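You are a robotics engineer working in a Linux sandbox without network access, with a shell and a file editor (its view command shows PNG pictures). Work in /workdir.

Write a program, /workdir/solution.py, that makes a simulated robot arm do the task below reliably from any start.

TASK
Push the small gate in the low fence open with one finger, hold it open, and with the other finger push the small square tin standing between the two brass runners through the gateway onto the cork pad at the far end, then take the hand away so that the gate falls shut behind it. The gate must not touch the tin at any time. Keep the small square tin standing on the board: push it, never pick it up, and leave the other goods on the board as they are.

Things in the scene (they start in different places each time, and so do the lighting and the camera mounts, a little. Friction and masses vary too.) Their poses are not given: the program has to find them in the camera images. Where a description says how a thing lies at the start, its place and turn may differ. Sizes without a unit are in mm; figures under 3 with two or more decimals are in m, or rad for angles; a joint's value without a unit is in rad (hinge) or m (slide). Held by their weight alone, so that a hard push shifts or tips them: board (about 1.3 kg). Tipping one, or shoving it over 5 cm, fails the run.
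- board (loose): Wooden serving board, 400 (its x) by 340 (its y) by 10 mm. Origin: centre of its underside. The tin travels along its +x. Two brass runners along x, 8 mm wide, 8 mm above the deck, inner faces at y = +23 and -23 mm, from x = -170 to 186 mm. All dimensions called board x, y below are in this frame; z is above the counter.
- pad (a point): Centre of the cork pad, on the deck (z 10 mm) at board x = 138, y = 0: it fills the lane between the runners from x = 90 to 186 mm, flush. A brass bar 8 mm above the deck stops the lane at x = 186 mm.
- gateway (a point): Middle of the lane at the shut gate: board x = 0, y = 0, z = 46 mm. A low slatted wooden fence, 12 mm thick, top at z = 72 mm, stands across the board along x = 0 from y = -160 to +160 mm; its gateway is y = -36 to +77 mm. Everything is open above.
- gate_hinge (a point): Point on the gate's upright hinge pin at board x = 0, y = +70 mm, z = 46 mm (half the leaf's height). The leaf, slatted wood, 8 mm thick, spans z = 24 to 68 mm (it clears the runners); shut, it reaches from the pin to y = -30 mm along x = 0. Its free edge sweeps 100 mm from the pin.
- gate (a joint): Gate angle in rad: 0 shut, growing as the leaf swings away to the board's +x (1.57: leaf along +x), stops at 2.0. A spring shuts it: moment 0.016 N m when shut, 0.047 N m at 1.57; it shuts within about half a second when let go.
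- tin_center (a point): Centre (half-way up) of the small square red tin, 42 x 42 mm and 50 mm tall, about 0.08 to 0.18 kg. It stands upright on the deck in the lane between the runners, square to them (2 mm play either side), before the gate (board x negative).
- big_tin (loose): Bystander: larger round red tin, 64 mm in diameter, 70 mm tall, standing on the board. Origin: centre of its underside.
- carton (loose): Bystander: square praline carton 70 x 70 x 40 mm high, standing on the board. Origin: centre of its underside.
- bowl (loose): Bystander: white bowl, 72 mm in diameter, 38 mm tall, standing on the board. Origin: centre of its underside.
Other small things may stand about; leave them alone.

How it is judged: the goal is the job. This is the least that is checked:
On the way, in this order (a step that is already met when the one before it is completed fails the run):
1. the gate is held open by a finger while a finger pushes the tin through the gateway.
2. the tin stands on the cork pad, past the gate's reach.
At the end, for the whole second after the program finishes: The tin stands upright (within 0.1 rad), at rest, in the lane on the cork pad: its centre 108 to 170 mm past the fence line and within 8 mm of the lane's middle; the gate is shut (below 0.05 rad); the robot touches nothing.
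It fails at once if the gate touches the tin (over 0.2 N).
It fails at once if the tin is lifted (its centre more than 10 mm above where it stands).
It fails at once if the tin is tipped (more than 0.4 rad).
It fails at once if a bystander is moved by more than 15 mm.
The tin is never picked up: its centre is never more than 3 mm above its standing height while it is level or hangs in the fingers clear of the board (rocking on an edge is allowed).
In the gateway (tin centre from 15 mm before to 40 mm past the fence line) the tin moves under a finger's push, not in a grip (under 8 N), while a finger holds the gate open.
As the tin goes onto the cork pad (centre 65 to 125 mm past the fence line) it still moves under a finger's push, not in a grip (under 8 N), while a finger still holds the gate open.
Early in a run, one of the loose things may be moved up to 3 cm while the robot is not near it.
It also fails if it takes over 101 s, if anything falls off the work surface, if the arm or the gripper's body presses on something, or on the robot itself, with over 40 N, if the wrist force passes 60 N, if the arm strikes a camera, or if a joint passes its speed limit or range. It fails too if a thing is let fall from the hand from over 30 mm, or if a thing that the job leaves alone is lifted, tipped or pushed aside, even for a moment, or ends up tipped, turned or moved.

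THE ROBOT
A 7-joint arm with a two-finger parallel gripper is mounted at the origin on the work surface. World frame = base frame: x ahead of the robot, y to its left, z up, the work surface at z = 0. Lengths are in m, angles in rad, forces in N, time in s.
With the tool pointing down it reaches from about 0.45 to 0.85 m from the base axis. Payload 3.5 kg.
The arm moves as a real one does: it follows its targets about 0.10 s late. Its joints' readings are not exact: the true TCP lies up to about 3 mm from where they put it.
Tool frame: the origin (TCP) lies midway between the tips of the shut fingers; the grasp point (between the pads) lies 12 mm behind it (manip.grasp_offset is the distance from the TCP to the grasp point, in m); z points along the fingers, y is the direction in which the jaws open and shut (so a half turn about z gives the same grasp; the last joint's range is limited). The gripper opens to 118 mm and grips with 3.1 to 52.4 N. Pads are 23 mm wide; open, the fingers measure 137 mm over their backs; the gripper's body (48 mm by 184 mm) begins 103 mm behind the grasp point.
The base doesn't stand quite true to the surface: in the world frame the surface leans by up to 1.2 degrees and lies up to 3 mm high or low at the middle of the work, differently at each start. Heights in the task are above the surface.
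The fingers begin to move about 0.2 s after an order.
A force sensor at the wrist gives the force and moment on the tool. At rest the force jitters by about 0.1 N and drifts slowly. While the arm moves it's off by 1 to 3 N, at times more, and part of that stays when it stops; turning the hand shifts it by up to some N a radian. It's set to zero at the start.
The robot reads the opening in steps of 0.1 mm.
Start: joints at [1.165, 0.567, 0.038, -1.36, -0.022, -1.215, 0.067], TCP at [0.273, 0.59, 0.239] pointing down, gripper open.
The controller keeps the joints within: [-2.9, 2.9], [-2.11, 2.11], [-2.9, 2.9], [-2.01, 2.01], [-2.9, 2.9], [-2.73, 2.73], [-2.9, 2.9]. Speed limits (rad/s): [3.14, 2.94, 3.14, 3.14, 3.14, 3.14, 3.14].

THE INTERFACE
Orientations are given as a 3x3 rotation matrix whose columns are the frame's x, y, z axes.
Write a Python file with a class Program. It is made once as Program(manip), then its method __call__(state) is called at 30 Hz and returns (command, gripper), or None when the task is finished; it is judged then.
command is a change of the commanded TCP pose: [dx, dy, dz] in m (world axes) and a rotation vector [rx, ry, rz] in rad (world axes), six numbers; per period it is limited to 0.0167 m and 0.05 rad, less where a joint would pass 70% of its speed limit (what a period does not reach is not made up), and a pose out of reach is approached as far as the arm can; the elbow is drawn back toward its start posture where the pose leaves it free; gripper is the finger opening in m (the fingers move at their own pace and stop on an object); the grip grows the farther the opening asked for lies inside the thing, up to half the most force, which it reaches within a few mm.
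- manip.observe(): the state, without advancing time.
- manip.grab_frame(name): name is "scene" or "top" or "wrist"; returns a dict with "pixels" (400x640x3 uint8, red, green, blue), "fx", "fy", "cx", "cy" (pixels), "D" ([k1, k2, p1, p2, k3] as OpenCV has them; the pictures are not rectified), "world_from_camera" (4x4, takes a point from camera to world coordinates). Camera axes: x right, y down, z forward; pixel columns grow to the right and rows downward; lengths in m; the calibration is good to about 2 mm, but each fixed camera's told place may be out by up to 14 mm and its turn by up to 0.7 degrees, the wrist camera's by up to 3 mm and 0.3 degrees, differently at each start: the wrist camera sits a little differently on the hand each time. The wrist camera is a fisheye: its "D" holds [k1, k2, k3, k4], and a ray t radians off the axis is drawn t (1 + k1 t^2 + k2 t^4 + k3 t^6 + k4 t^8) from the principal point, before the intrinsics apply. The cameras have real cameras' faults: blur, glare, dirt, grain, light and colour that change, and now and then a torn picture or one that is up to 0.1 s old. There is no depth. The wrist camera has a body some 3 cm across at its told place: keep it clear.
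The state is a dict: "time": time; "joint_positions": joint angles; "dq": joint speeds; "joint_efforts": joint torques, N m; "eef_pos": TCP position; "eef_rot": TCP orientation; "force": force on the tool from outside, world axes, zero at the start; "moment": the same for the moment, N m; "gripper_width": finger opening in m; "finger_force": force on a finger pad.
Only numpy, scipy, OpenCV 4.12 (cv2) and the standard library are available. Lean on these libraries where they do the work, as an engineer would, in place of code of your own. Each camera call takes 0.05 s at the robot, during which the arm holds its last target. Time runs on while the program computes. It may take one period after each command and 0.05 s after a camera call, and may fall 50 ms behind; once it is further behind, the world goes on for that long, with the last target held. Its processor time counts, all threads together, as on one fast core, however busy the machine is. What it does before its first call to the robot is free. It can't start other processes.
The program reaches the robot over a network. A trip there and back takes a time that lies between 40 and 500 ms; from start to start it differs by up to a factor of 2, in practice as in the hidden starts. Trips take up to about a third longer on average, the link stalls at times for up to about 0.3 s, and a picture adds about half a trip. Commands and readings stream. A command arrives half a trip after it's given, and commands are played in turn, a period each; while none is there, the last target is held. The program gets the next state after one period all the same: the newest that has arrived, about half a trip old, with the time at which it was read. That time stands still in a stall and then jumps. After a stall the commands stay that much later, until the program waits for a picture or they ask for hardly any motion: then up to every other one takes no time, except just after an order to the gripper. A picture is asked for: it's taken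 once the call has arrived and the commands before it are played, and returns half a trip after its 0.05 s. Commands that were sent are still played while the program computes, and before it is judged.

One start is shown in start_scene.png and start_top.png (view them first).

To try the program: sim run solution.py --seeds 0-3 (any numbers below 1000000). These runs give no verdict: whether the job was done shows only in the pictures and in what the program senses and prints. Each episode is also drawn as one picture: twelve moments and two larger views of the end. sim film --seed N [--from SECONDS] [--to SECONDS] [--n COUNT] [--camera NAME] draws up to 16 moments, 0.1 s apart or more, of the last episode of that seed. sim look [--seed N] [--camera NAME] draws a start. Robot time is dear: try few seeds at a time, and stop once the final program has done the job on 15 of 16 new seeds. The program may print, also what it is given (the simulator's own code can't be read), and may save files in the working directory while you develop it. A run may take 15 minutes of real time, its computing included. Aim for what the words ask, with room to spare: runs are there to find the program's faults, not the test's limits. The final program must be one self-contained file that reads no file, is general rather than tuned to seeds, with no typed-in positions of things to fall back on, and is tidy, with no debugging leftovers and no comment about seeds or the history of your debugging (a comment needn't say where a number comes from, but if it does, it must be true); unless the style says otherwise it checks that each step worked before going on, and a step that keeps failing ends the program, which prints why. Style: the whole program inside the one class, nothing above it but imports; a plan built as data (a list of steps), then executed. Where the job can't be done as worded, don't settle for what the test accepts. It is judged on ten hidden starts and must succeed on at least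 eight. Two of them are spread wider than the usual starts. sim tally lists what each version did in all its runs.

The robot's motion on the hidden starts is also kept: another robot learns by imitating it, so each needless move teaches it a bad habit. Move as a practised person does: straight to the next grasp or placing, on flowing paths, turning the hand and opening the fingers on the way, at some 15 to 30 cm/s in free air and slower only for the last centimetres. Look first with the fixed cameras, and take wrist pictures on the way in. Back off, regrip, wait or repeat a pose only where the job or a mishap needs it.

View /workdir/start_scene.png

View /workdir/start_top.png

```bash
cd /workdir; ls -la; sim --help; sim run --help; sim look --help; sim film --help; nproc; python -V
```

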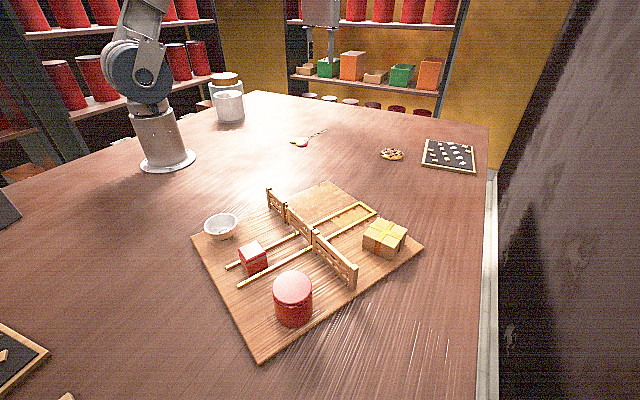

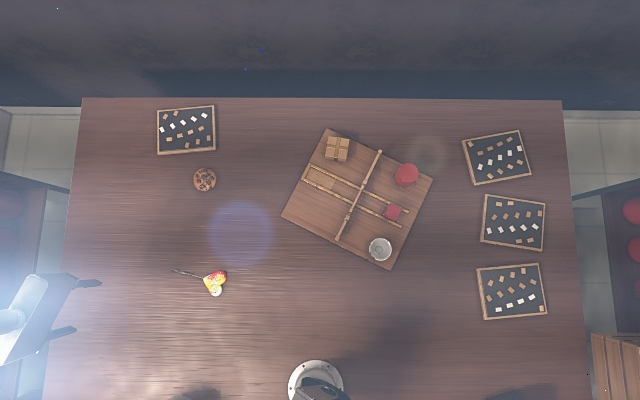

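```text
total 896
drwxr-xr-x  3 agent agent   4096 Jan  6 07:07 .
drwxr-xr-x 23 root  root    4096 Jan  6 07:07 ..
drwxr-xr-x  2 agent agent   4096 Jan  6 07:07 pics
-rw-r--r--  1 agent agent 608200 Jan  1  1970 start_scene.png
-rw-r--r--  1 agent agent 292519 Jan  1  1970 start_top.png
usage: sim [-h] {run,look,film,tally} ...

positional arguments:
  {run,look,film,tally}

options:
  -h, --help            show this help message and exit
usage: sim run [-h] [--seeds SEEDS] [--film] program

positional arguments:
  program

options:
  -h, --help     show this help message and exit
  --seeds SEEDS
  --film
usage: sim look [-h] [--seed SEED] [--camera CAMERA]

options:
  -h, --help       show this help message and exit
  --seed SEED
  --camera CAMERA
usage: sim film [-h] [--seed SEED] [--from START] [--to STOP] [--n N]
                [--camera CAMERA]

options:
  -h, --help       show this help message and exit
  --seed SEED
  --from START
  --to STOP
  --n N
  --camera CAMERA
4
Python 3.13.15
```

```bash
cd /workdir; for s in 1 2 3; do sim look --seed $s --camera top; done; sim look --seed 1 --camera wrist; sim look --seed 1; ls pics; sim tally; python -c "import matplotlib; print(1)"; pip list 2>/dev/null
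```

```text
picture: /workdir/pics/look_1.png
picture: /workdir/pics/look_2.png
picture: /workdir/pics/look_3.png
picture: /workdir/pics/look_4.png
picture: /workdir/pics/look_5.png
look_1.png
look_2.png
look_3.png
look_4.png
look_5.png
no runs yet
Traceback (most recent call last):
  File "<string>", line 1, in <module>
    import matplotlib; print(1)
    ^^^^^^^^^^^^^^^^^
ModuleNotFoundError: No module named 'matplotlib'
```

```bash
cd /workdir; for s in 4 5 6 7 8 9 10 11 12; do sim look --seed $s --camera top; done; python -c "
import cv2,numpy as np
ims=[cv2.imread(f'pics/look_{i}.png') for i in [1,2,3]+list(range(6,15))]
print([i.shape for i in ims])
ims=[cv2.resize(i,(640,400)) for i in ims]
cv2.imwrite('m.png',np.vstack([np.hstack(ims[i:i+3]) for i in range(0,12,3)]))"
```

View /workdir/m.png

View /workdir/pics/look_4.png

View /workdir/pics/look_5.png

```text
picture: /workdir/pics/look_6.png
picture: /workdir/pics/look_7.png
picture: /workdir/pics/look_8.png
picture: /workdir/pics/look_9.png
picture: /workdir/pics/look_10.png
picture: /workdir/pics/look_11.png
picture: /workdir/pics/look_12.png
picture: /workdir/pics/look_13.png
picture: /workdir/pics/look_14.png
[(400, 640, 3), (400, 640, 3), (400, 640, 3), (400, 640, 3), (400, 640, 3), (400, 640, 3), (400, 640, 3), (400, 640, 3), (400, 640, 3), (400, 640, 3), (400, 640, 3), (400, 640, 3)]
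```

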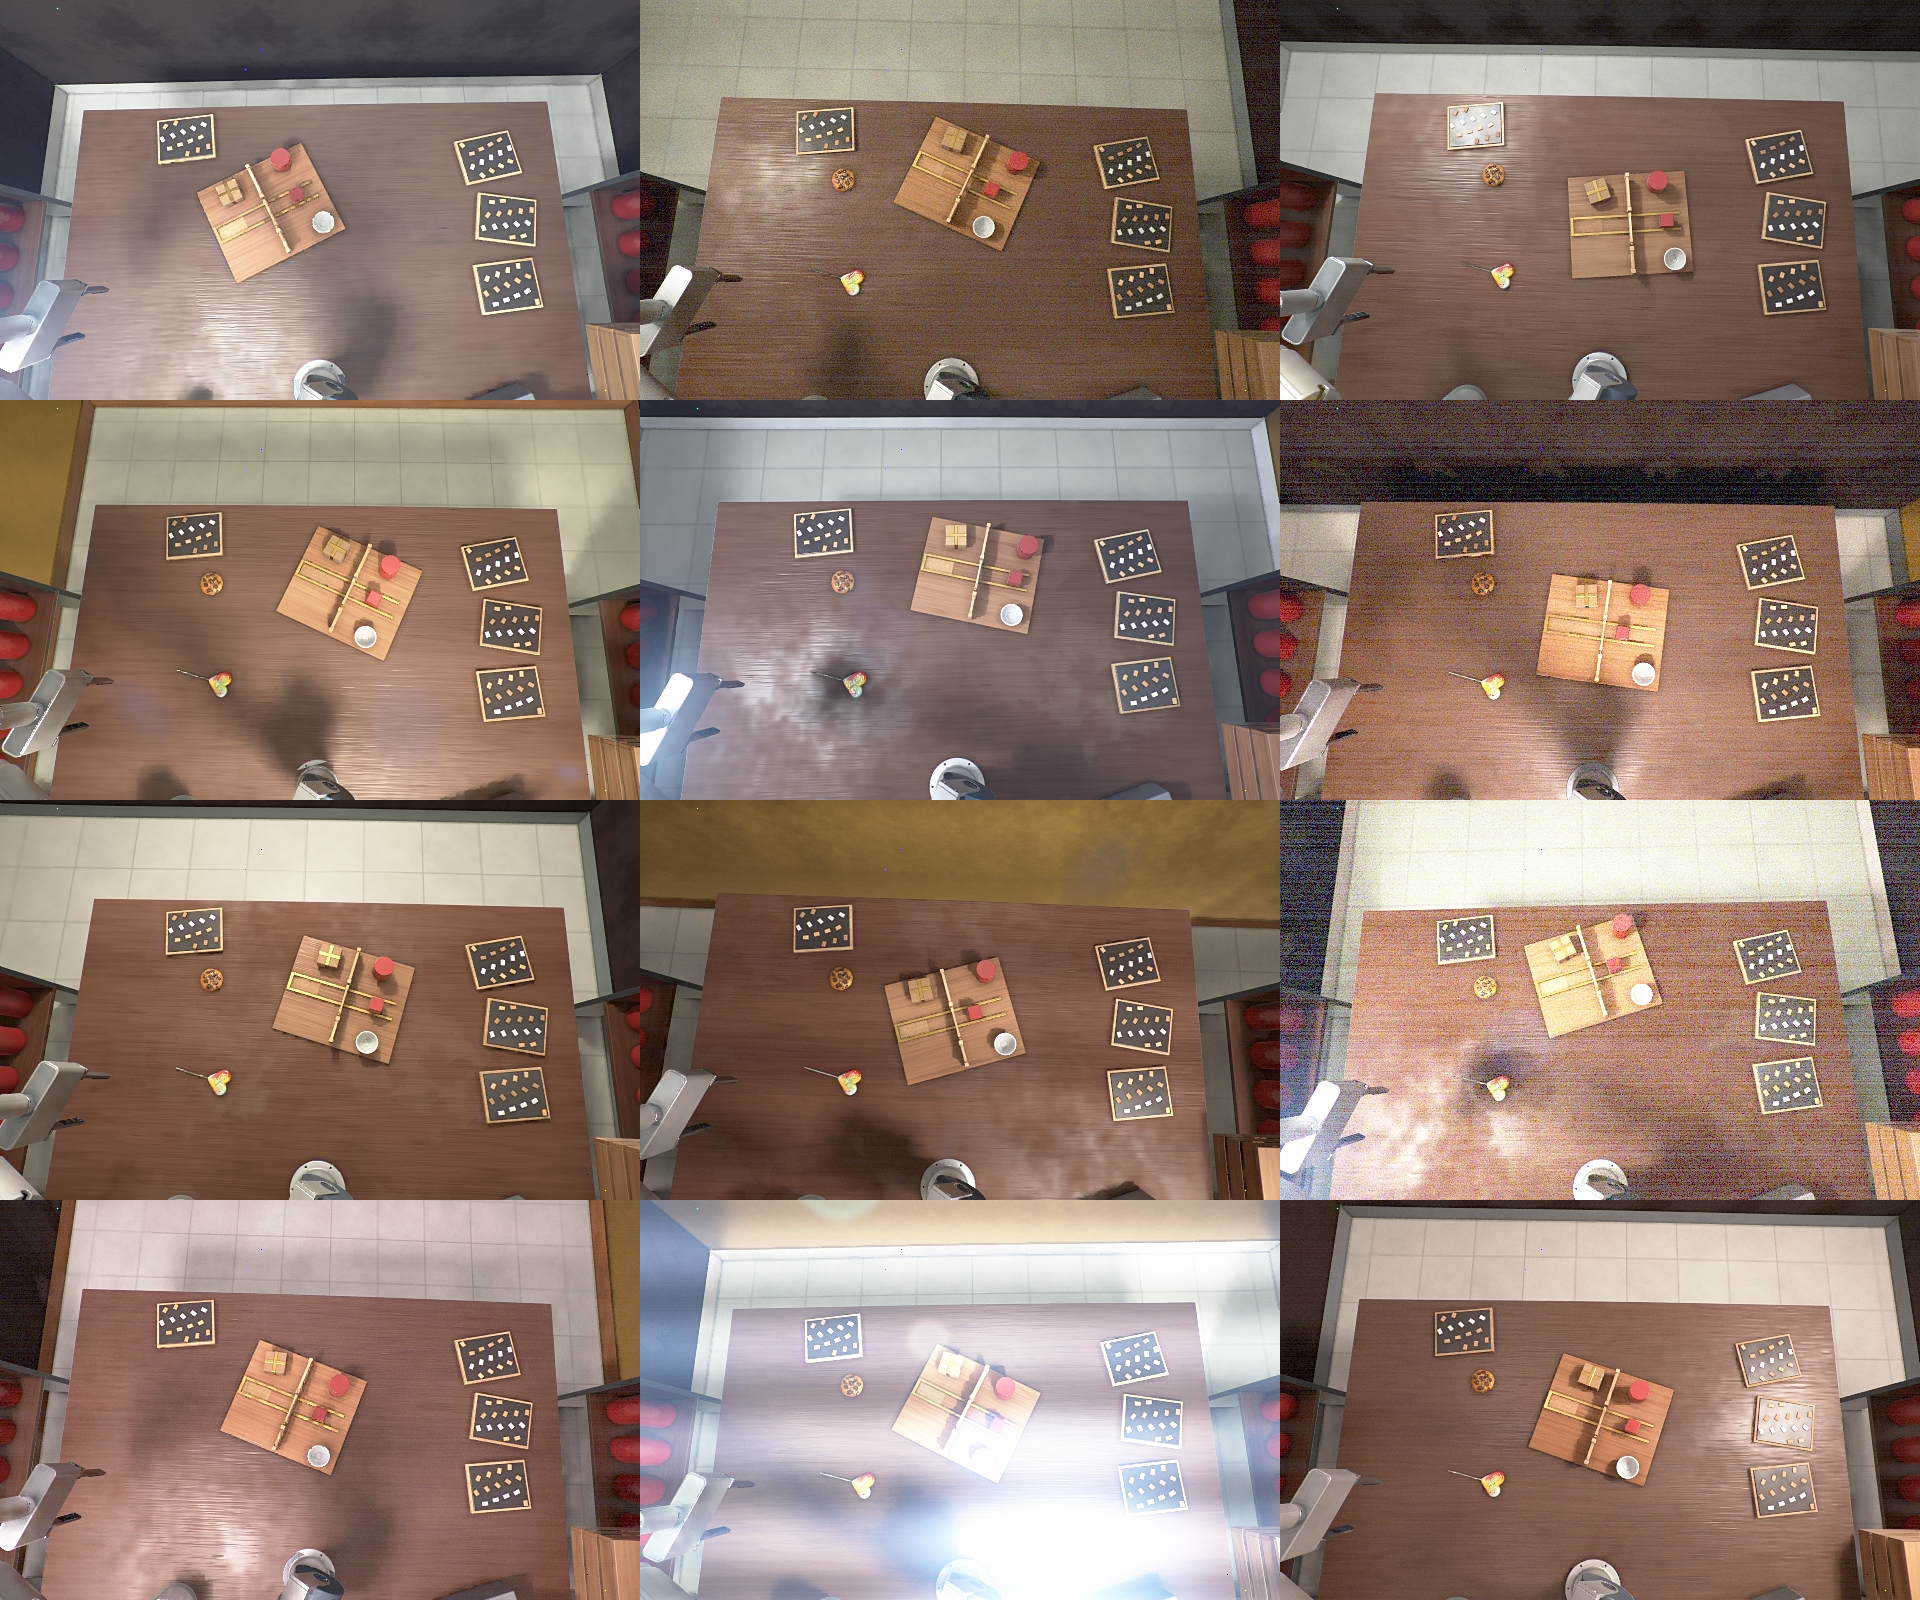

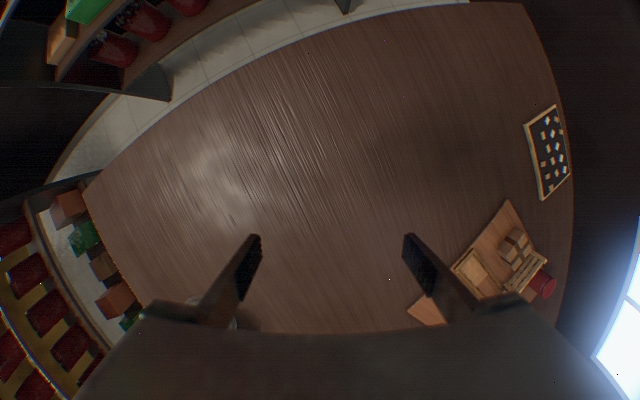

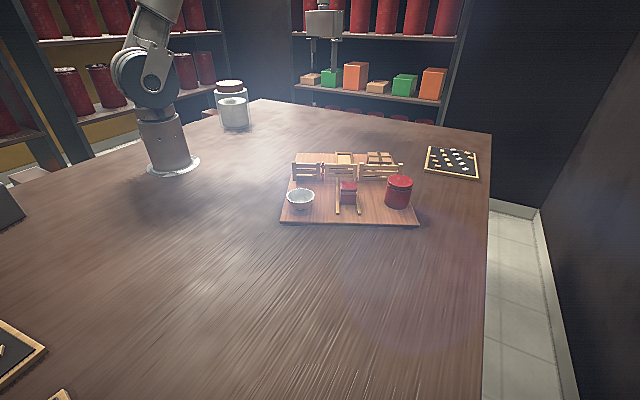

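```bash
cd /workdir; mkdir -p data; cat > probe.py <<'E'
import numpy as np, pickle, time, os
from scipy.spatial.transform import Rotation as Rot
class Program:
    def __init__(s,m):
        s.m=m; s.g=s.run(); s.log=[]
    def grab(s,n):
        f=s.m.grab_frame(n); st=s.m.observe(); s.log.append((n,f,st)); return f
    def run(s):
        st=s.m.observe(); np.set_printoptions(precision=4,suppress=True)
        print(st, s.m.grasp_offset, [a for a in dir(s.m) if a[0]!='_'])
        for n in ['top','scene','wrist']:
            f=s.grab(n); print(n,{k:v for k,v in f.items() if k!='pixels'}, s.m.observe()['time'])
        T=np.eye(4);T[:3,:3]=st['eef_rot'];T[:3,3]=st['eef_pos']
        print(np.linalg.inv(T)@f['world_from_camera'])
        pickle.dump(s.log,open(f'data/p{time.time():.3f}.pkl','wb'))
        return
        yield
    def __call__(s,st):
        return next(s.g,None)
E
sim run probe.py --seeds 1; ls data
```

```text
seed 1: ran (2.86 s)
  peaks (forces smoothed over 0.04 s; joint_speed as a share of its limit): {'wrist_N': 0.11, 'joint_speed': 0.0}
  printed:
    {'time': 0.0, 'joint_positions': array([ 1.1648,  0.5674,  0.0386, -1.3606, -0.022 , -1.2153,  0.067 ]), 'dq': array([-0.0005, -0.    ,  0.0007,  0.0004,  0.001 ,  0.0004,  0.0001]), 'joint_efforts': array([ -0.6597, -54.2659,  -1.8807,  11.8707,  -0.5988,   0.0008,
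             0.007 ]), 'eef_pos': array([0.2724, 0.5898, 0.2378]), 'eef_rot': array([[ 0.4193,  0.9078, -0.0006],
           [ 0.9078, -0.4193, -0.0012],
           [-0.0014, -0.    , -1.    ]]), 'force': array([0., 0., 0.]), 'moment': array([ 0.0064, -0.0146,  0.0043]), 'finger_force': 0.0, 'gripper_width': 0.11785899999999999} 0.0115 ['Unreachable', 'grab_frame', 'grasp_offset', 'observe']
    top {'fx': 359.50000000000006, 'fy': 359.11111111111114, 'cx': 327.5388888888889, 'cy': 200.0, 'D': array([-0.0546,  0.0641,  0.0003, -0.    , -0.0207]), 'world_from_camera': array([[-0.0197, -0.9849,  0.1717,  0.3785],
           [-0.9998,  0.0208,  0.0048, -0.0242],
           [-0.0083, -0.1716, -0.9851,  1.2029],
           [ 0.    ,  0.    ,  0.    ,  1.    ]])} 0.3667
    scene {'fx': 276.77777777777777, 'fy': 276.77777777777777, 'cx': 319.5, 'cy': 199.5, 'D': array([0.0016, 0.    , 0.    , 0.    , 0.    ]), 'world_from_camera': array([[ 0.8829,  0.2539, -0.395 ,  0.8447],
           [ 0.4695, -0.4869,  0.7365, -0.52  ],
           [-0.0053, -0.8358, -0.5491,  0.4176],
           [ 0.    ,  0.    ,  0.    ,  1.    ]])} 0.9
    wrist {'fx': 248.172, 'fy': 248.19600000000003, 'cx': 319.1, 'cy': 208.336, 'D': array([-0.0225,  0.0023, -0.0018, -0.    ]), 'world_from_camera': array([[ 0.908 , -0.4034, -0.1136,  0.2943],
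           [-0.419 , -0.8737, -0.2469,  0.6702],
           [ 0.0004,  0.2718, -0.9624,  0.4236],
           [ 0.    ,  0.    ,  0.    ,  1.    ]])} 1.4083
    [[ 0.0003 -0.9627 -0.2705  0.0819]
     [ 1.      0.0002  0.0005 -0.0139]
     [-0.0004 -0.2705  0.9627 -0.1859]
     [ 0.      0.      0.      1.    ]]
1 run
p1799219442.904.pkl
```

```bash
cd /workdir; cat > coarse.py <<'E'
import numpy as np, cv2, pickle, glob, time
from scipy import fft
def project(f,P,fish=False):
    T=f['world_from_camera']; C=(P-T[:3,3])@T[:3,:3]
    D=f['D']
    if fish:
        r=np.hypot(C[...,0],C[...,1])+1e-9; t=np.arctan2(r,C[...,2]); 
        s=t*np.polyval([*D[::-1],1],t*t)/r; x,y=C[...,0]*s,C[...,1]*s
    else:
        z=np.maximum(C[...,2],1e-3); x,y=np.clip(C[...,0]/z,-1.3,1.3),np.clip(C[...,1]/z,-1.3,1.3); q=x*x+y*y
        s=np.polyval([D[4],D[1],D[0],1],q)
        x,y=x*s+2*D[2]*x*y+D[3]*(q+2*x*x), y*s+D[2]*(q+2*y*y)+2*D[3]*x*y
    return np.stack([f['fx']*x+f['cx'],f['fy']*y+f['cy']],-1)
CELL=.004
def field(f,xs,ys,fish=False):
    X,Y=np.meshgrid(xs,ys); uv=project(f,np.stack([X,Y,X*0+.012],-1),fish).astype(np.float32)
    im=cv2.GaussianBlur(f['pixels'].astype(np.float32),(0,0),.7)
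    im=cv2.remap(im,uv,None,cv2.INTER_LINEAR,borderMode=cv2.BORDER_REPLICATE)
    g=cv2.Sobel(im,-1,1,0)+1j*cv2.Sobel(im,-1,0,1)
    z=(g*g).sum(2); e=(abs(g)**2).sum(2)
    z=z/(e+1.0*cv2.GaussianBlur(e,(0,0),5)+300)
    return im,z
SEG=[((-.2,-.17),(.2,-.17)),((-.2,.17),(.2,.17)),((-.2,-.17),(-.2,.17)),((.2,-.17),(.2,.17))]+[((-.17,y),(.186,y)) for y in(-.031,-.023,.023,.031)]
def template(yaw,n=72):
    t=np.zeros((2*n+1,2*n+1),np.complex64)
    for a,b in SEG:
        a,b=complex(*a),complex(*b); k=int(abs(b-a)/CELL); r=np.exp(1j*yaw)
        p=np.linspace(a,b,k)*r/CELL; nrm=1j*(b-a)/abs(b-a)*r
        np.add.at(t,(np.round(p.imag).astype(int)+n,np.round(p.real).astype(int)+n),nrm**2)
    t=t.view(np.float32).reshape(2*n+1,-1,2)
    t=cv2.GaussianBlur(t,(0,0),1)-cv2.GaussianBlur(t,(0,0),3)
    return t
YAW=np.radians(np.arange(0,180,2.)); TT=[template(y) for y in YAW]
def search(f):
    xs=np.arange(.1,1.15,CELL); ys=np.arange(-.65,.65,CELL)
    im,z=field(f,xs,ys); z=np.dstack([z.real,z.imag]).astype(np.float32)
    S=np.array([cv2.matchTemplate(z,t,cv2.TM_CCORR) for t in TT])
    k,j,i=np.unravel_index(S.argmax(),S.shape); b=S.max()
    S[:,max(j-8,0):j+9,max(i-8,0):i+9]=0
    return xs[i+72],ys[j+72],YAW[k],b,S.max()
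if __name__=='__main__':
    log=pickle.load(open(sorted(glob.glob('data/p*'))[0],'rb'))
    for n,f,_ in log[:2]: print(n,np.round(search(f),3))
    f=dict(log[0][1])
    for i in [1,2,3]+list(range(6,15)):
        f['pixels']=cv2.imread(f'pics/look_{i}.png')[...,::-1]; t=time.time(); print(i,np.round(search(f),3),time.time()-t)
E
python coarse.py
```

```text
top [  0.556   0.178   2.025 107.081  85.796]
scene [ 0.576  0.15   2.025 86.386 59.697]
1 [  0.556   0.178   2.025 107.04   85.576] 0.4883735179901123
2 [ 6.52000e-01 -1.80000e-02  1.11700e+00  1.25519e+02  8.60680e+01] 0.5070645809173584
3 [ 5.08000e-01 -9.00000e-02  1.60600e+00  1.30666e+02  8.11270e+01] 0.5172278881072998
6 [ 6.20000e-01 -9.40000e-02  1.11700e+00  1.10199e+02  8.40870e+01] 0.5194723606109619
7 [ 6.80000e-01 -5.40000e-02  1.36100e+00  1.42201e+02  8.79380e+01] 0.49611592292785645
8 [ 4.84000e-01 -2.00000e-03  1.43100e+00  1.21954e+02  7.14720e+01] 0.43435215950012207
9 [ 5.96000e-01 -7.40000e-02  1.25700e+00  1.56385e+02  8.78760e+01] 0.43617987632751465
10 [5.24000e-01 3.00000e-02 1.81500e+00 1.45048e+02 7.99900e+01] 0.42851758003234863
11 [6.76000e-01 3.40000e-02 1.85000e+00 1.03057e+02 8.69960e+01] 0.5008783340454102
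12 [5.72000e-01 9.40000e-02 1.18700e+00 1.31639e+02 7.58440e+01] 0.5795719623565674
13 [ 5.52000e-01 -1.40000e-02  1.08200e+00  1.01223e+02  6.93310e+01] 0.5994815826416016
14 [5.2800e-01 2.0000e-03 1.2220e+00 1.4725e+02 8.2902e+01] 0.6152369976043701
```

```bash
cd /workdir; sed '/^if __name__/,$d' coarse.py > probe2.py; cat >> probe2.py <<'E'
from scipy.spatial.transform import Rotation as Rot
class Program:
    def __init__(s,m):
        s.m=m; s.g=s.run(); s.log=[]; s.tr=[]
    def grab(s,n):
        f=s.m.grab_frame(n); st=s.m.observe(); s.log.append((n,f,st)); return f
    def move(s,p,h,w,T):
        R=Rot.from_matrix([[np.cos(h),np.sin(h),0],[np.sin(h),-np.cos(h),0],[0,0,-1]])
        d=np.r_[p-s.p,(R*s.R.inv()).as_rotvec()]; t=np.linspace(0,1,int(T*30)); m=10*t**3-15*t**4+6*t**5
        for k in np.diff(m): yield d*k,w
        for k in range(5): yield d*0,w
        s.p,s.R=p,R
    def run(s):
        st=s.m.observe(); s.p=st['eef_pos']; s.R=Rot.from_matrix(st['eef_rot'])
        a=search(s.grab('top')); b=search(s.grab('scene')); print(np.round(a,3),np.round(b,3))
        x,y,yaw=a[:3]; B=Rot.from_euler('z',yaw); W=lambda *p:B.apply(p)+[x,y,0]
        yield from s.move(W(-.08,.02,.15),yaw+np.radians(27-90),.09,3.5); s.grab('wrist')
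        yield from s.move(W(-.08,.02,.11),yaw+np.radians(27-90),.09,.8); s.grab('wrist'); s.grab('scene')
        yield from s.move(W(.095,.027,.11),yaw+np.radians(112-90),.045,2.5); s.grab('wrist'); s.grab('scene')
        print(s.m.observe()['eef_pos']-s.p, s.m.observe()['joint_positions'])
        pickle.dump((s.log,s.tr,a),open(f'data/q{time.time():.3f}.pkl','wb'))
    def __call__(s,st):
        c=next(s.g,None); s.tr.append((st,c)); return c
E
sim run probe2.py --seeds 9,10,11 || sim run probe2.py --seeds 9-11; python -c "
import pickle,glob,cv2,numpy as np
rows=[]
for p in sorted(glob.glob('data/q*')):
    log=pickle.load(open(p,'rb'))[0]
    rows.append(np.hstack([log[i][1]['pixels'][...,::-1] for i in (2,3,5)]))
cv2.imwrite('m.png',np.vstack(rows))"
```

View /workdir/m.png

```text
seed 9: ran (13.82 s, 0.82 s of it while the program computed)
  peaks (forces smoothed over 0.04 s; joint_speed as a share of its limit): {'wrist_N': 0.62, 'joint_speed': 0.25}
  printed:
    [7.0400e-01 1.8000e-02 1.8500e+00 1.2349e+02 9.2096e+01] [6.84000e-01 1.80000e-02 1.85000e+00 1.13455e+02 6.75930e+01]
    [0.00010999 0.00053156 0.00073419] [ 0.06034026  0.67301225  0.23337805 -1.52440573 -0.17460293 -0.96524108
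     -1.89020149]
seed 10: ran (15.12 s, 0.86 s of it while the program computed)
  peaks (forces smoothed over 0.04 s; joint_speed as a share of its limit): {'wrist_N': 0.64, 'joint_speed': 0.22}
  printed:
    [5.52000e-01 7.00000e-02 1.22200e+00 1.37737e+02 7.48420e+01] [5.5200e-01 8.2000e-02 1.2220e+00 8.4699e+01 5.4583e+01]
    [0.00021807 0.00026361 0.00075777] [ 0.28776615  0.57480386  0.08839659 -1.72109022 -0.06238289 -0.84785499
     -1.20249576]
seed 11: ran (12.94 s, 0.86 s of it while the program computed)
  peaks (forces smoothed over 0.04 s; joint_speed as a share of its limit): {'wrist_N': 0.79, 'joint_speed': 0.22}
  printed:
    [ 5.44000e-01 -1.40000e-02  1.11700e+00  1.25632e+02  7.32410e+01] [ 5.5600e-01 -3.0000e-02  1.0820e+00  8.5087e+01  5.7606e+01]
    [0.00022772 0.00025378 0.00077491] [ 0.17425222  0.55821997  0.04299075 -1.75703804 -0.02932015 -0.82644946
     -1.27065348]
seed 9 drawn, picture: /workdir/pics/film_4_9.png
seed 10 drawn, picture: /workdir/pics/film_4_10.png
seed 11 drawn, picture: /workdir/pics/film_4_11.png
3 run
```

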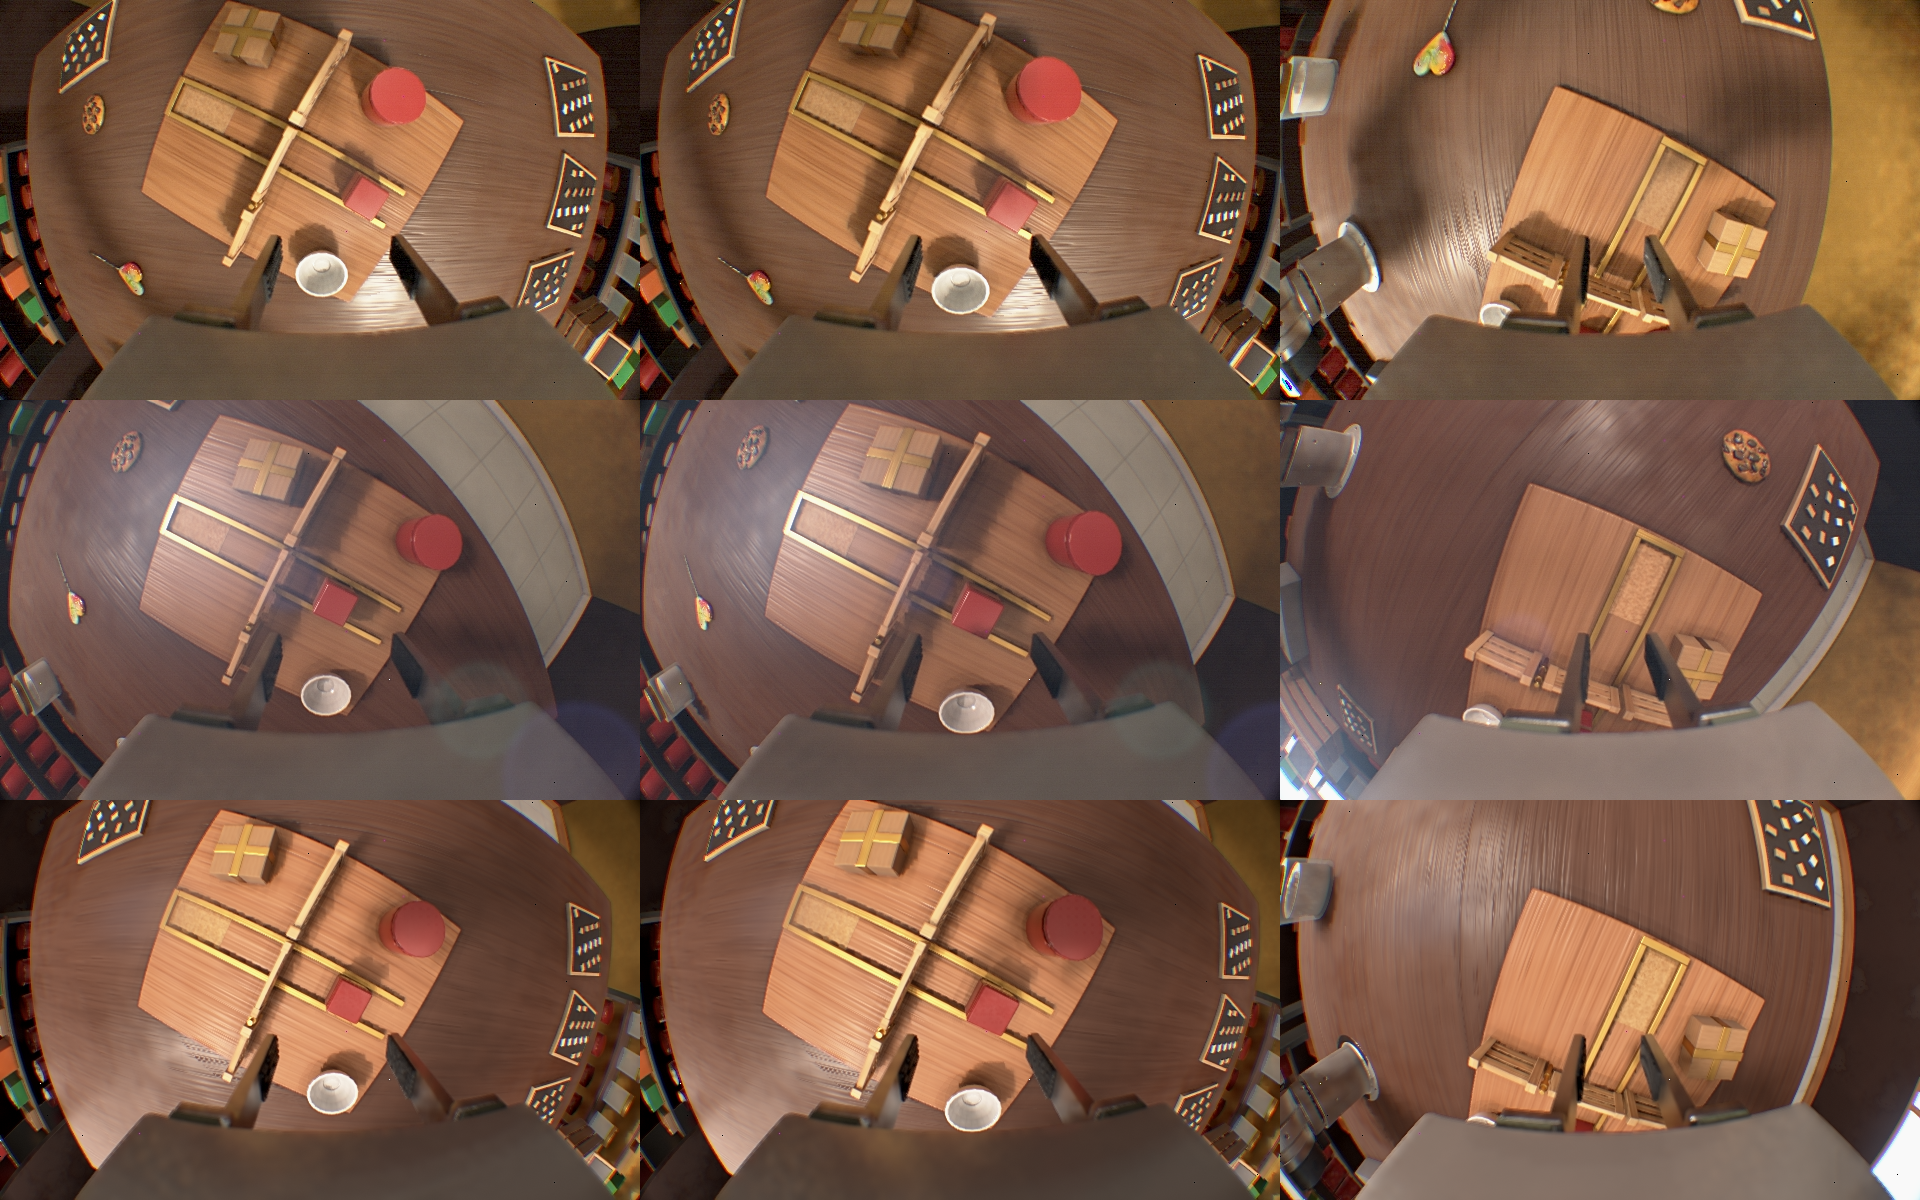

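```bash
cd /workdir; python -c "
import pickle,glob,cv2,numpy as np
from coarse import project
L=[pickle.load(open(p,'rb')) for p in sorted(glob.glob('data/q*'))]
ims=[]
def crop(f,P,r,fish=False):
    u,v=project(f,np.array(P),fish).astype(int); im=cv2.copyMakeBorder(f['pixels'],100,100,100,100,0)
    return cv2.resize(im[v+100-r:v+100+r,u+100-r:u+100+r,::-1],(600,600),interpolation=cv2.INTER_CUBIC)
for k in (4,6):
  ims.append(np.hstack([crop(l[0][k][1],l[0][k][2]['eef_pos'],50) for l in L]))
ims.append(np.hstack([cv2.resize(L[i][0][k][1]['pixels'][140:340,180:380,::-1],(600,600),interpolation=cv2.INTER_CUBIC) for i,k in((0,3),(2,3),(1,5))]))
cv2.imwrite('m.png',np.vstack(ims))
tr=L[0][1]
for st,c in tr[-85::4]: print(round(st['time'],2),round(st['gripper_width'],4),c and c[1],st['force'].round(2),st['eef_pos'].round(4))
for st,c in tr[:30:1]: print(round(st['time'],2),round(st['gripper_width'],4),c and c[1])
"
```

View /workdir/m.png

View /workdir/pics/film_4_11.png

```text
6.59 0.09 0.09 [-0.81  1.31  0.77] [ 0.4933 -0.078   0.1411]
6.73 0.09 0.09 [ 0.39  1.74 -0.21] [ 0.4917 -0.0774  0.1253]
7.89 0.09 0.045 [-0.75  0.7   0.04] [ 0.4911 -0.077   0.1106]
8.02 0.09 0.045 [-0.86  0.69  0.31] [ 0.491  -0.077   0.1105]
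8.15 0.09 0.045 [-0.9   0.49  0.3 ] [ 0.4911 -0.077   0.1105]
8.29 0.09 0.045 [-0.73  0.7   0.22] [ 0.4911 -0.077   0.1106]
8.43 0.0773 0.045 [-1.22  0.71  0.4 ] [ 0.4912 -0.0763  0.1104]
8.55 0.0511 0.045 [-0.54  0.19  0.05] [ 0.4918 -0.0736  0.1097]
8.69 0.0453 0.045 [-0.58  0.75  0.37] [ 0.4928 -0.0701  0.1089]
8.82 0.045 0.045 [-1.16 -0.66  0.54] [ 0.4951 -0.0635  0.1091]
8.96 0.045 0.045 [-1.75 -0.64 -0.1 ] [ 0.4979 -0.0536  0.1087]
9.09 0.045 0.045 [-1.55 -0.45 -0.04] [ 0.5022 -0.0415  0.108 ]
9.22 0.045 0.045 [ 0.08 -1.62  1.25] [ 0.5089 -0.0285  0.1081]
9.35 0.045 0.045 [-0.83  1.03 -1.15] [ 0.5169 -0.0132  0.1081]
9.48 0.045 0.045 [ 0.07  0.76 -1.21] [0.5248 0.0031 0.1081]
9.62 0.045 0.045 [-0.89 -0.01 -0.78] [0.5324 0.0209 0.1084]
9.75 0.045 0.045 [-0.9   0.98 -0.58] [0.539  0.0362 0.1093]
9.89 0.045 0.045 [-1.33 -1.4   0.15] [0.5458 0.0519 0.1111]
10.01 0.045 0.045 [0.66 0.44 0.08] [0.5506 0.0627 0.1119]
10.15 0.045 0.045 [1.09 0.75 0.29] [0.5548 0.0726 0.1118]
10.28 0.045 0.045 [ 0.48 -0.41  0.29] [0.5577 0.0785 0.1118]
10.43 0.045 0.045 [0.46 0.1  0.05] [0.5603 0.0812 0.1115]
0.0 0.1179 0.09
1.75 0.1179 0.09
1.77 0.1179 0.09
1.82 0.1179 0.09
1.85 0.1179 0.09
1.88 0.1179 0.09
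1.92 0.1179 0.09
1.95 0.1179 0.09
1.98 0.1179 0.09
2.01 0.1179 0.09
2.05 0.1179 0.09
2.08 0.1179 0.09
2.12 0.1179 0.09
2.15 0.1179 0.09
2.18 0.1179 0.09
2.22 0.1179 0.09
2.23 0.117 0.09
2.28 0.1101 0.09
2.32 0.1036 0.09
2.35 0.0971 0.09
2.38 0.0936 0.09
2.42 0.0918 0.09
2.45 0.0909 0.09
2.48 0.0904 0.09
2.5 0.0903 0.09
2.55 0.0901 0.09
2.58 0.09 0.09
2.62 0.09 0.09
2.65 0.09 0.09
2.68 0.09 0.09
```

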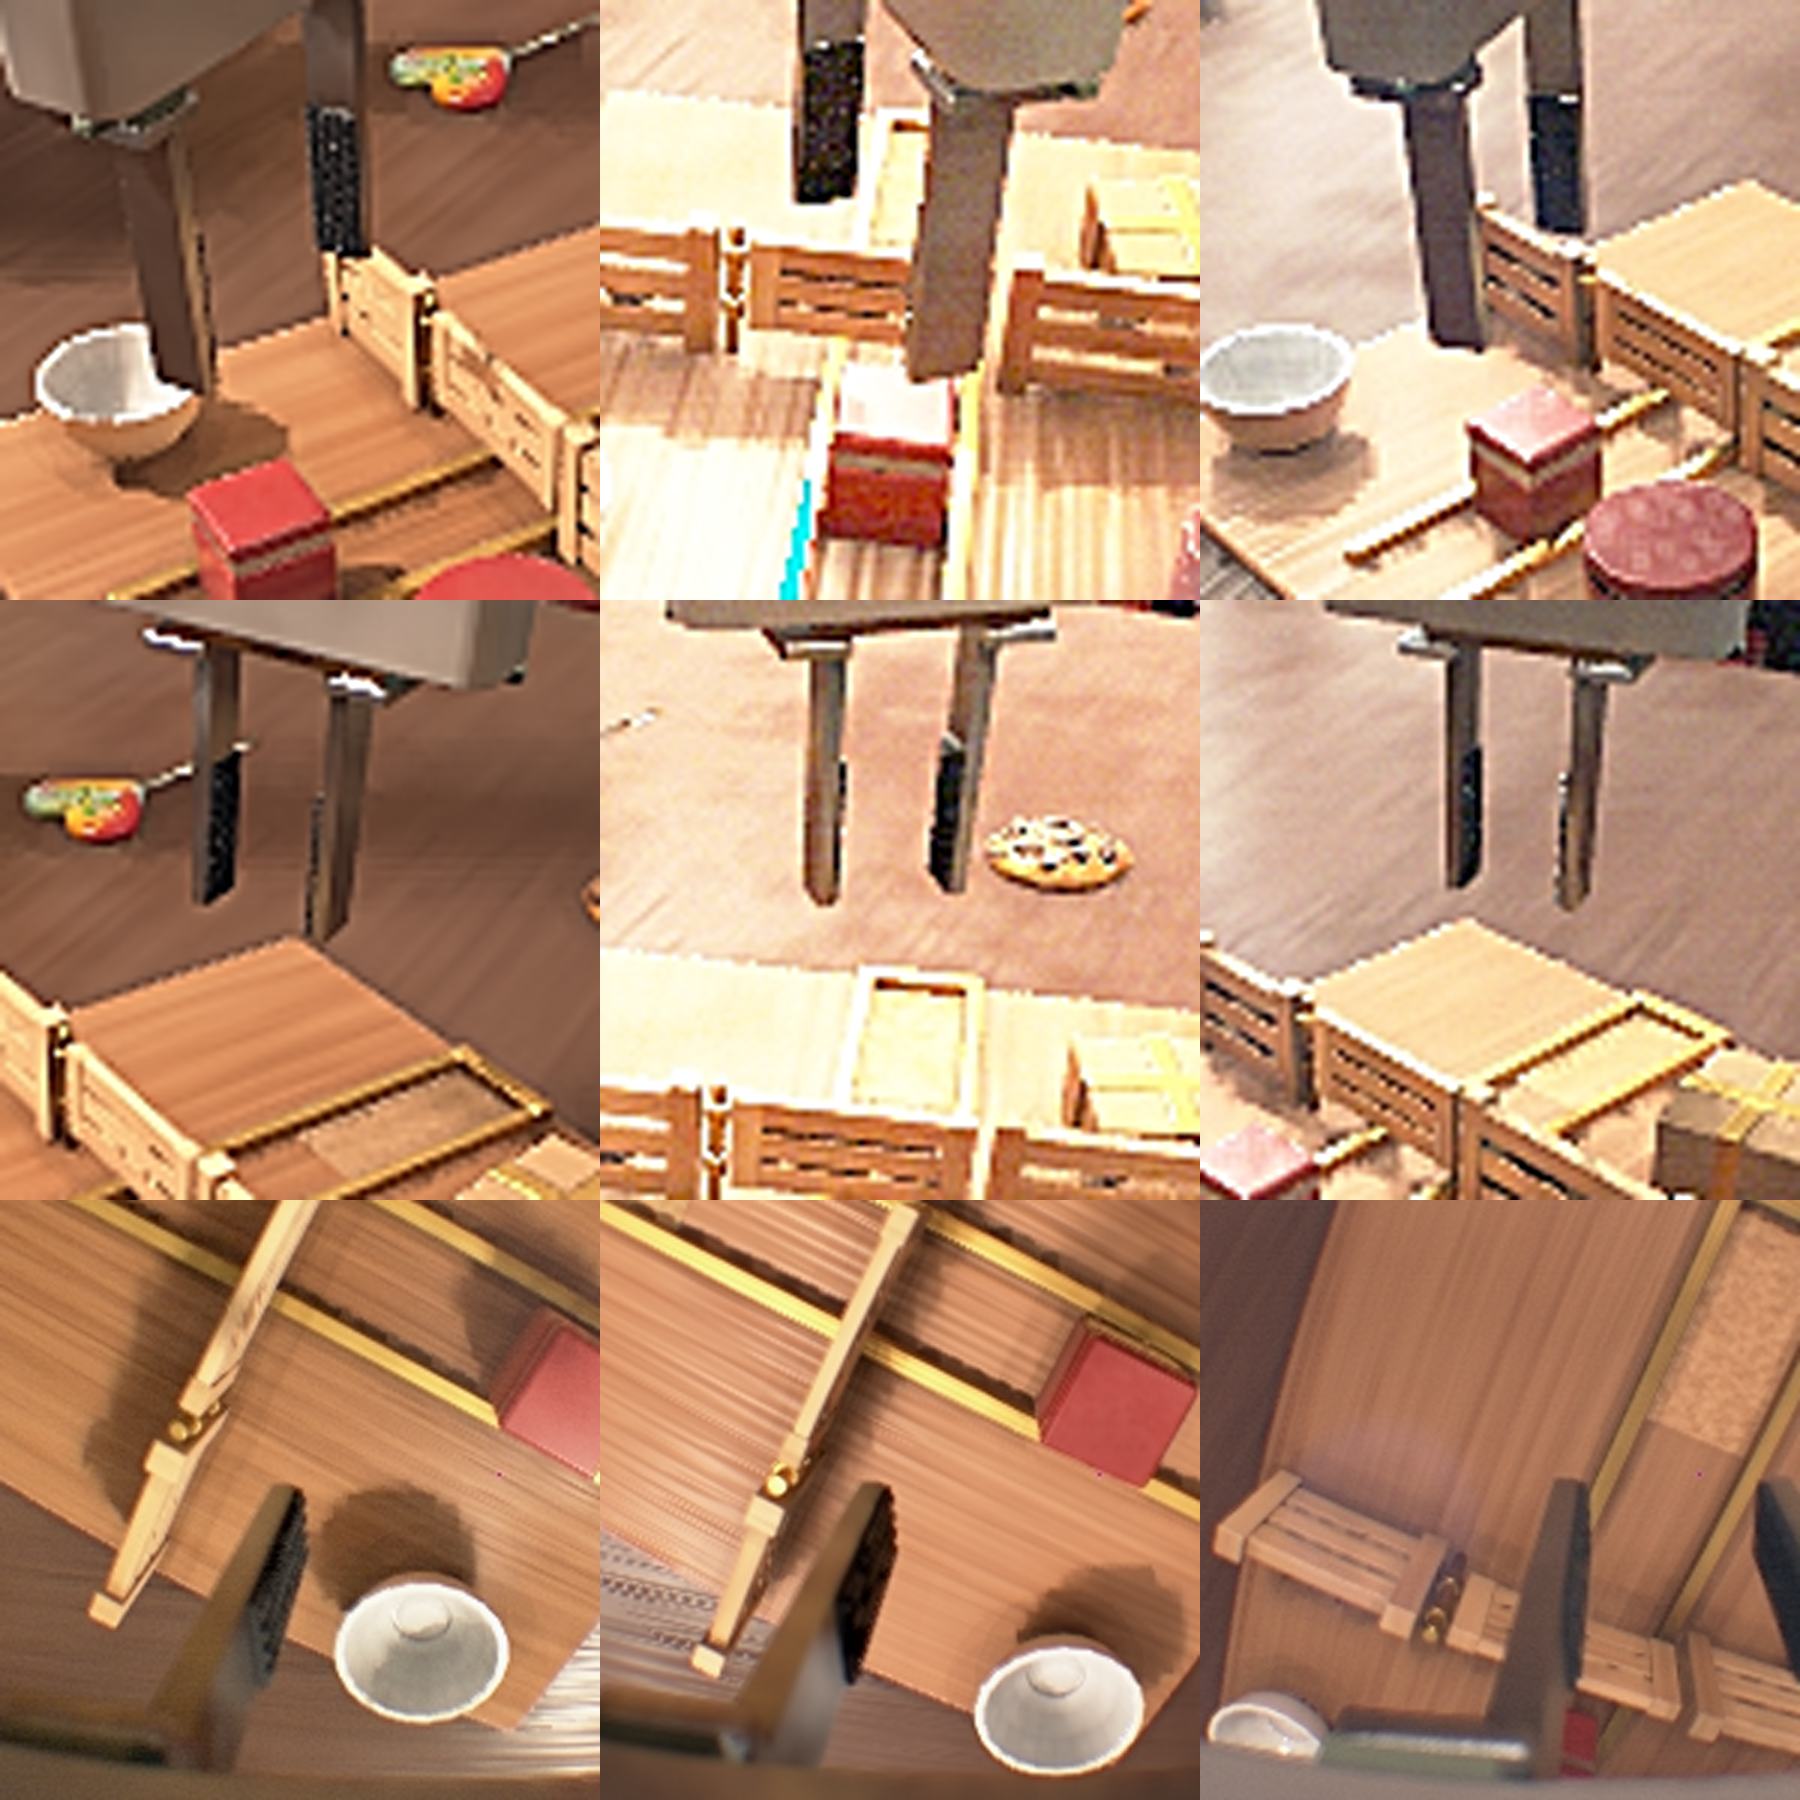

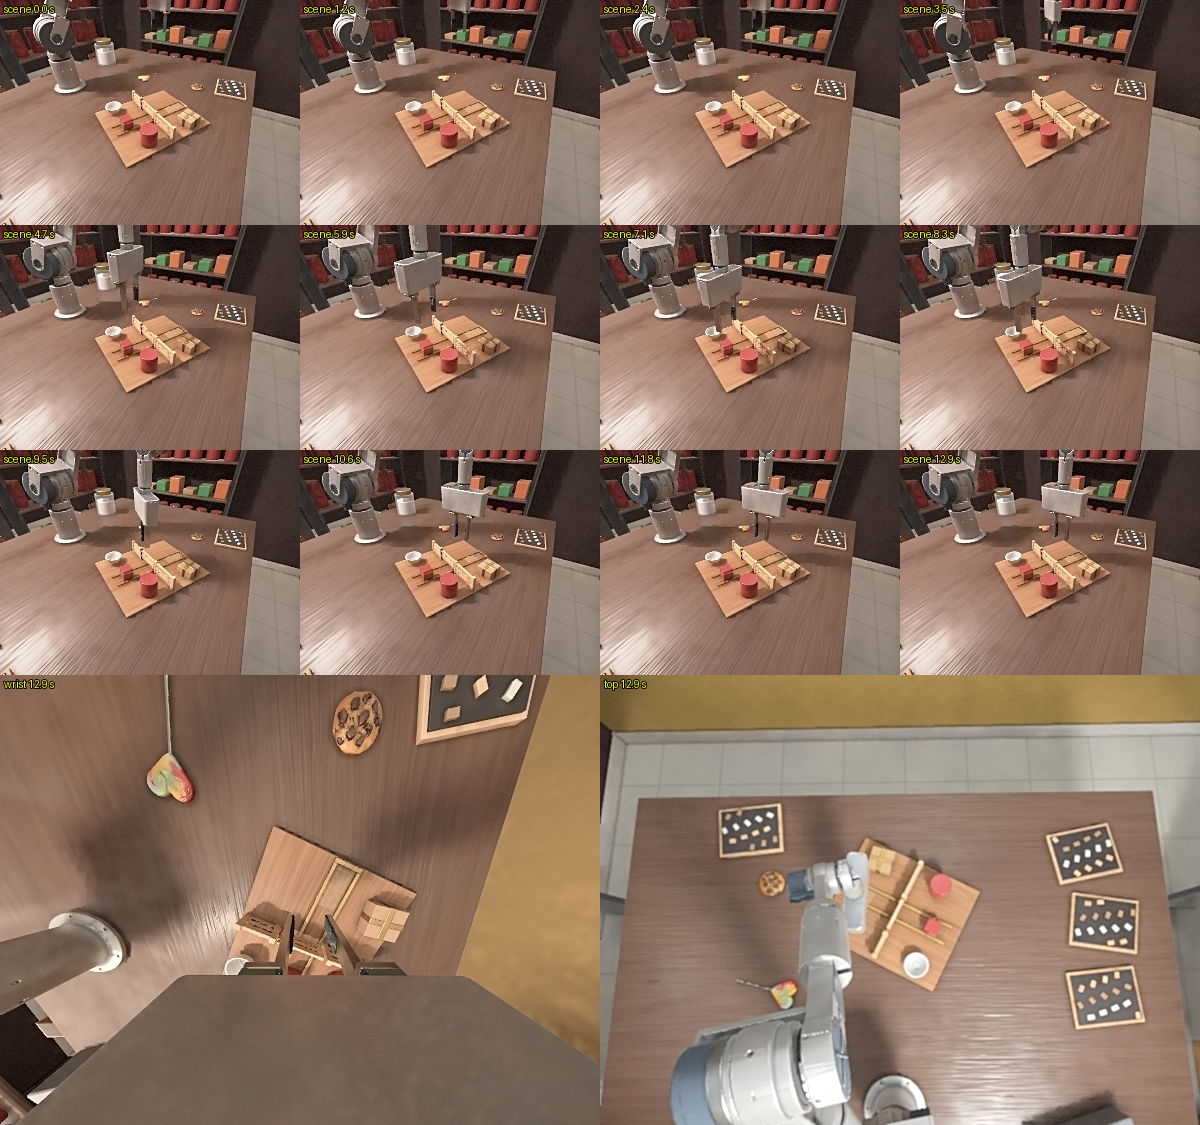

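```bash
cd /workdir; mkdir -p looks; time (for s in $(seq 0 39); do for c in top scene; do p=$(sim look --seed $s --camera $c | awk '{print $2}'); mv $p looks/${c}_$s.png; done; done); sim tally; python -c "
import pickle,glob,numpy as np
np.set_printoptions(precision=4,suppress=True)
for p in sorted(glob.glob('data/q*')):
    log,tr,a=pickle.load(open(p,'rb'))
    print([ (n,round(st['time'],2)) for n,f,st in log])
    print(log[0][1]['world_from_camera'][:3].ravel(),log[1][1]['world_from_camera'][:3].ravel())
    for n,f,st in log:
      if n=='wrist':
        T=np.eye(4);T[:3,:3]=st['eef_rot'];T[:3,3]=st['eef_pos']; print((np.linalg.inv(T)@f['world_from_camera'])[:3,3],st['eef_pos'])
"
```

```text
version 1, probe.py: 1 runs, on seeds 1; peak wrist force 0 N, highest fall 0 mm, largest shift of a thing to be left alone 0 mm
version 2, probe2.py: 3 runs, on seeds 9-11; peak wrist force 1 N, highest fall 0 mm, largest shift of a thing to be left alone 0 mm
The program as it stands hasn't run.
[('top', 0.35), ('scene', 1.36), ('wrist', 5.87), ('wrist', 7.32), ('scene', 7.83), ('wrist', 10.97), ('scene', 11.49)]
[-0.0041 -0.9828  0.1847  0.3559 -1.      0.0055  0.007  -0.0284 -0.0079
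 -0.1846 -0.9828  1.209 ] [ 0.8602  0.3133 -0.4023  0.8213  0.5099 -0.5303  0.6773 -0.4799 -0.0012
 -0.7878 -0.6159  0.4487]
[ 0.0818 -0.0138 -0.1855] [ 0.4913 -0.0766  0.1502]
[ 0.0821 -0.0139 -0.1852] [ 0.4911 -0.0771  0.1106]
[ 0.0832 -0.0141 -0.1851] [0.5617 0.0839 0.1107]
[('top', 0.43), ('scene', 1.51), ('wrist', 6.17), ('wrist', 7.77), ('scene', 8.41), ('wrist', 11.7), ('scene', 12.32)]
[-0.0299 -0.9836  0.1777  0.3944 -0.9995  0.0279 -0.0135 -0.0157  0.0084
 -0.178  -0.984   1.2099] [ 0.8834  0.2583 -0.391   0.84    0.4686 -0.4981  0.7296 -0.4869 -0.0063
 -0.8278 -0.561   0.4356]
[ 0.082  -0.0142 -0.1853] [ 0.7075 -0.0641  0.1504]
[ 0.0821 -0.0139 -0.1855] [ 0.7068 -0.0642  0.1098]
[ 0.0823 -0.0144 -0.1839] [0.6514 0.1021 0.112 ]
[('top', 0.56), ('scene', 1.77), ('wrist', 6.72), ('wrist', 8.46), ('scene', 9.28), ('wrist', 12.73), ('scene', 13.56)]
[ 0.0221 -0.9917  0.127   0.4166 -0.9997 -0.0215  0.0061 -0.0518 -0.0033
 -0.1271 -0.9919  1.2152] [ 0.8953  0.2642 -0.3586  0.8407  0.4454 -0.5327  0.7196 -0.4927 -0.0009
 -0.804  -0.5946  0.4441]
[ 0.0818 -0.0139 -0.1854] [0.5067 0.0019 0.1502]
[ 0.0821 -0.0137 -0.1852] [0.506  0.0018 0.1105]
[ 0.0832 -0.0143 -0.1851] [0.5593 0.1691 0.1107]

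real	4m45.617s
user	0m3.466s
sys	0m1.036s
```

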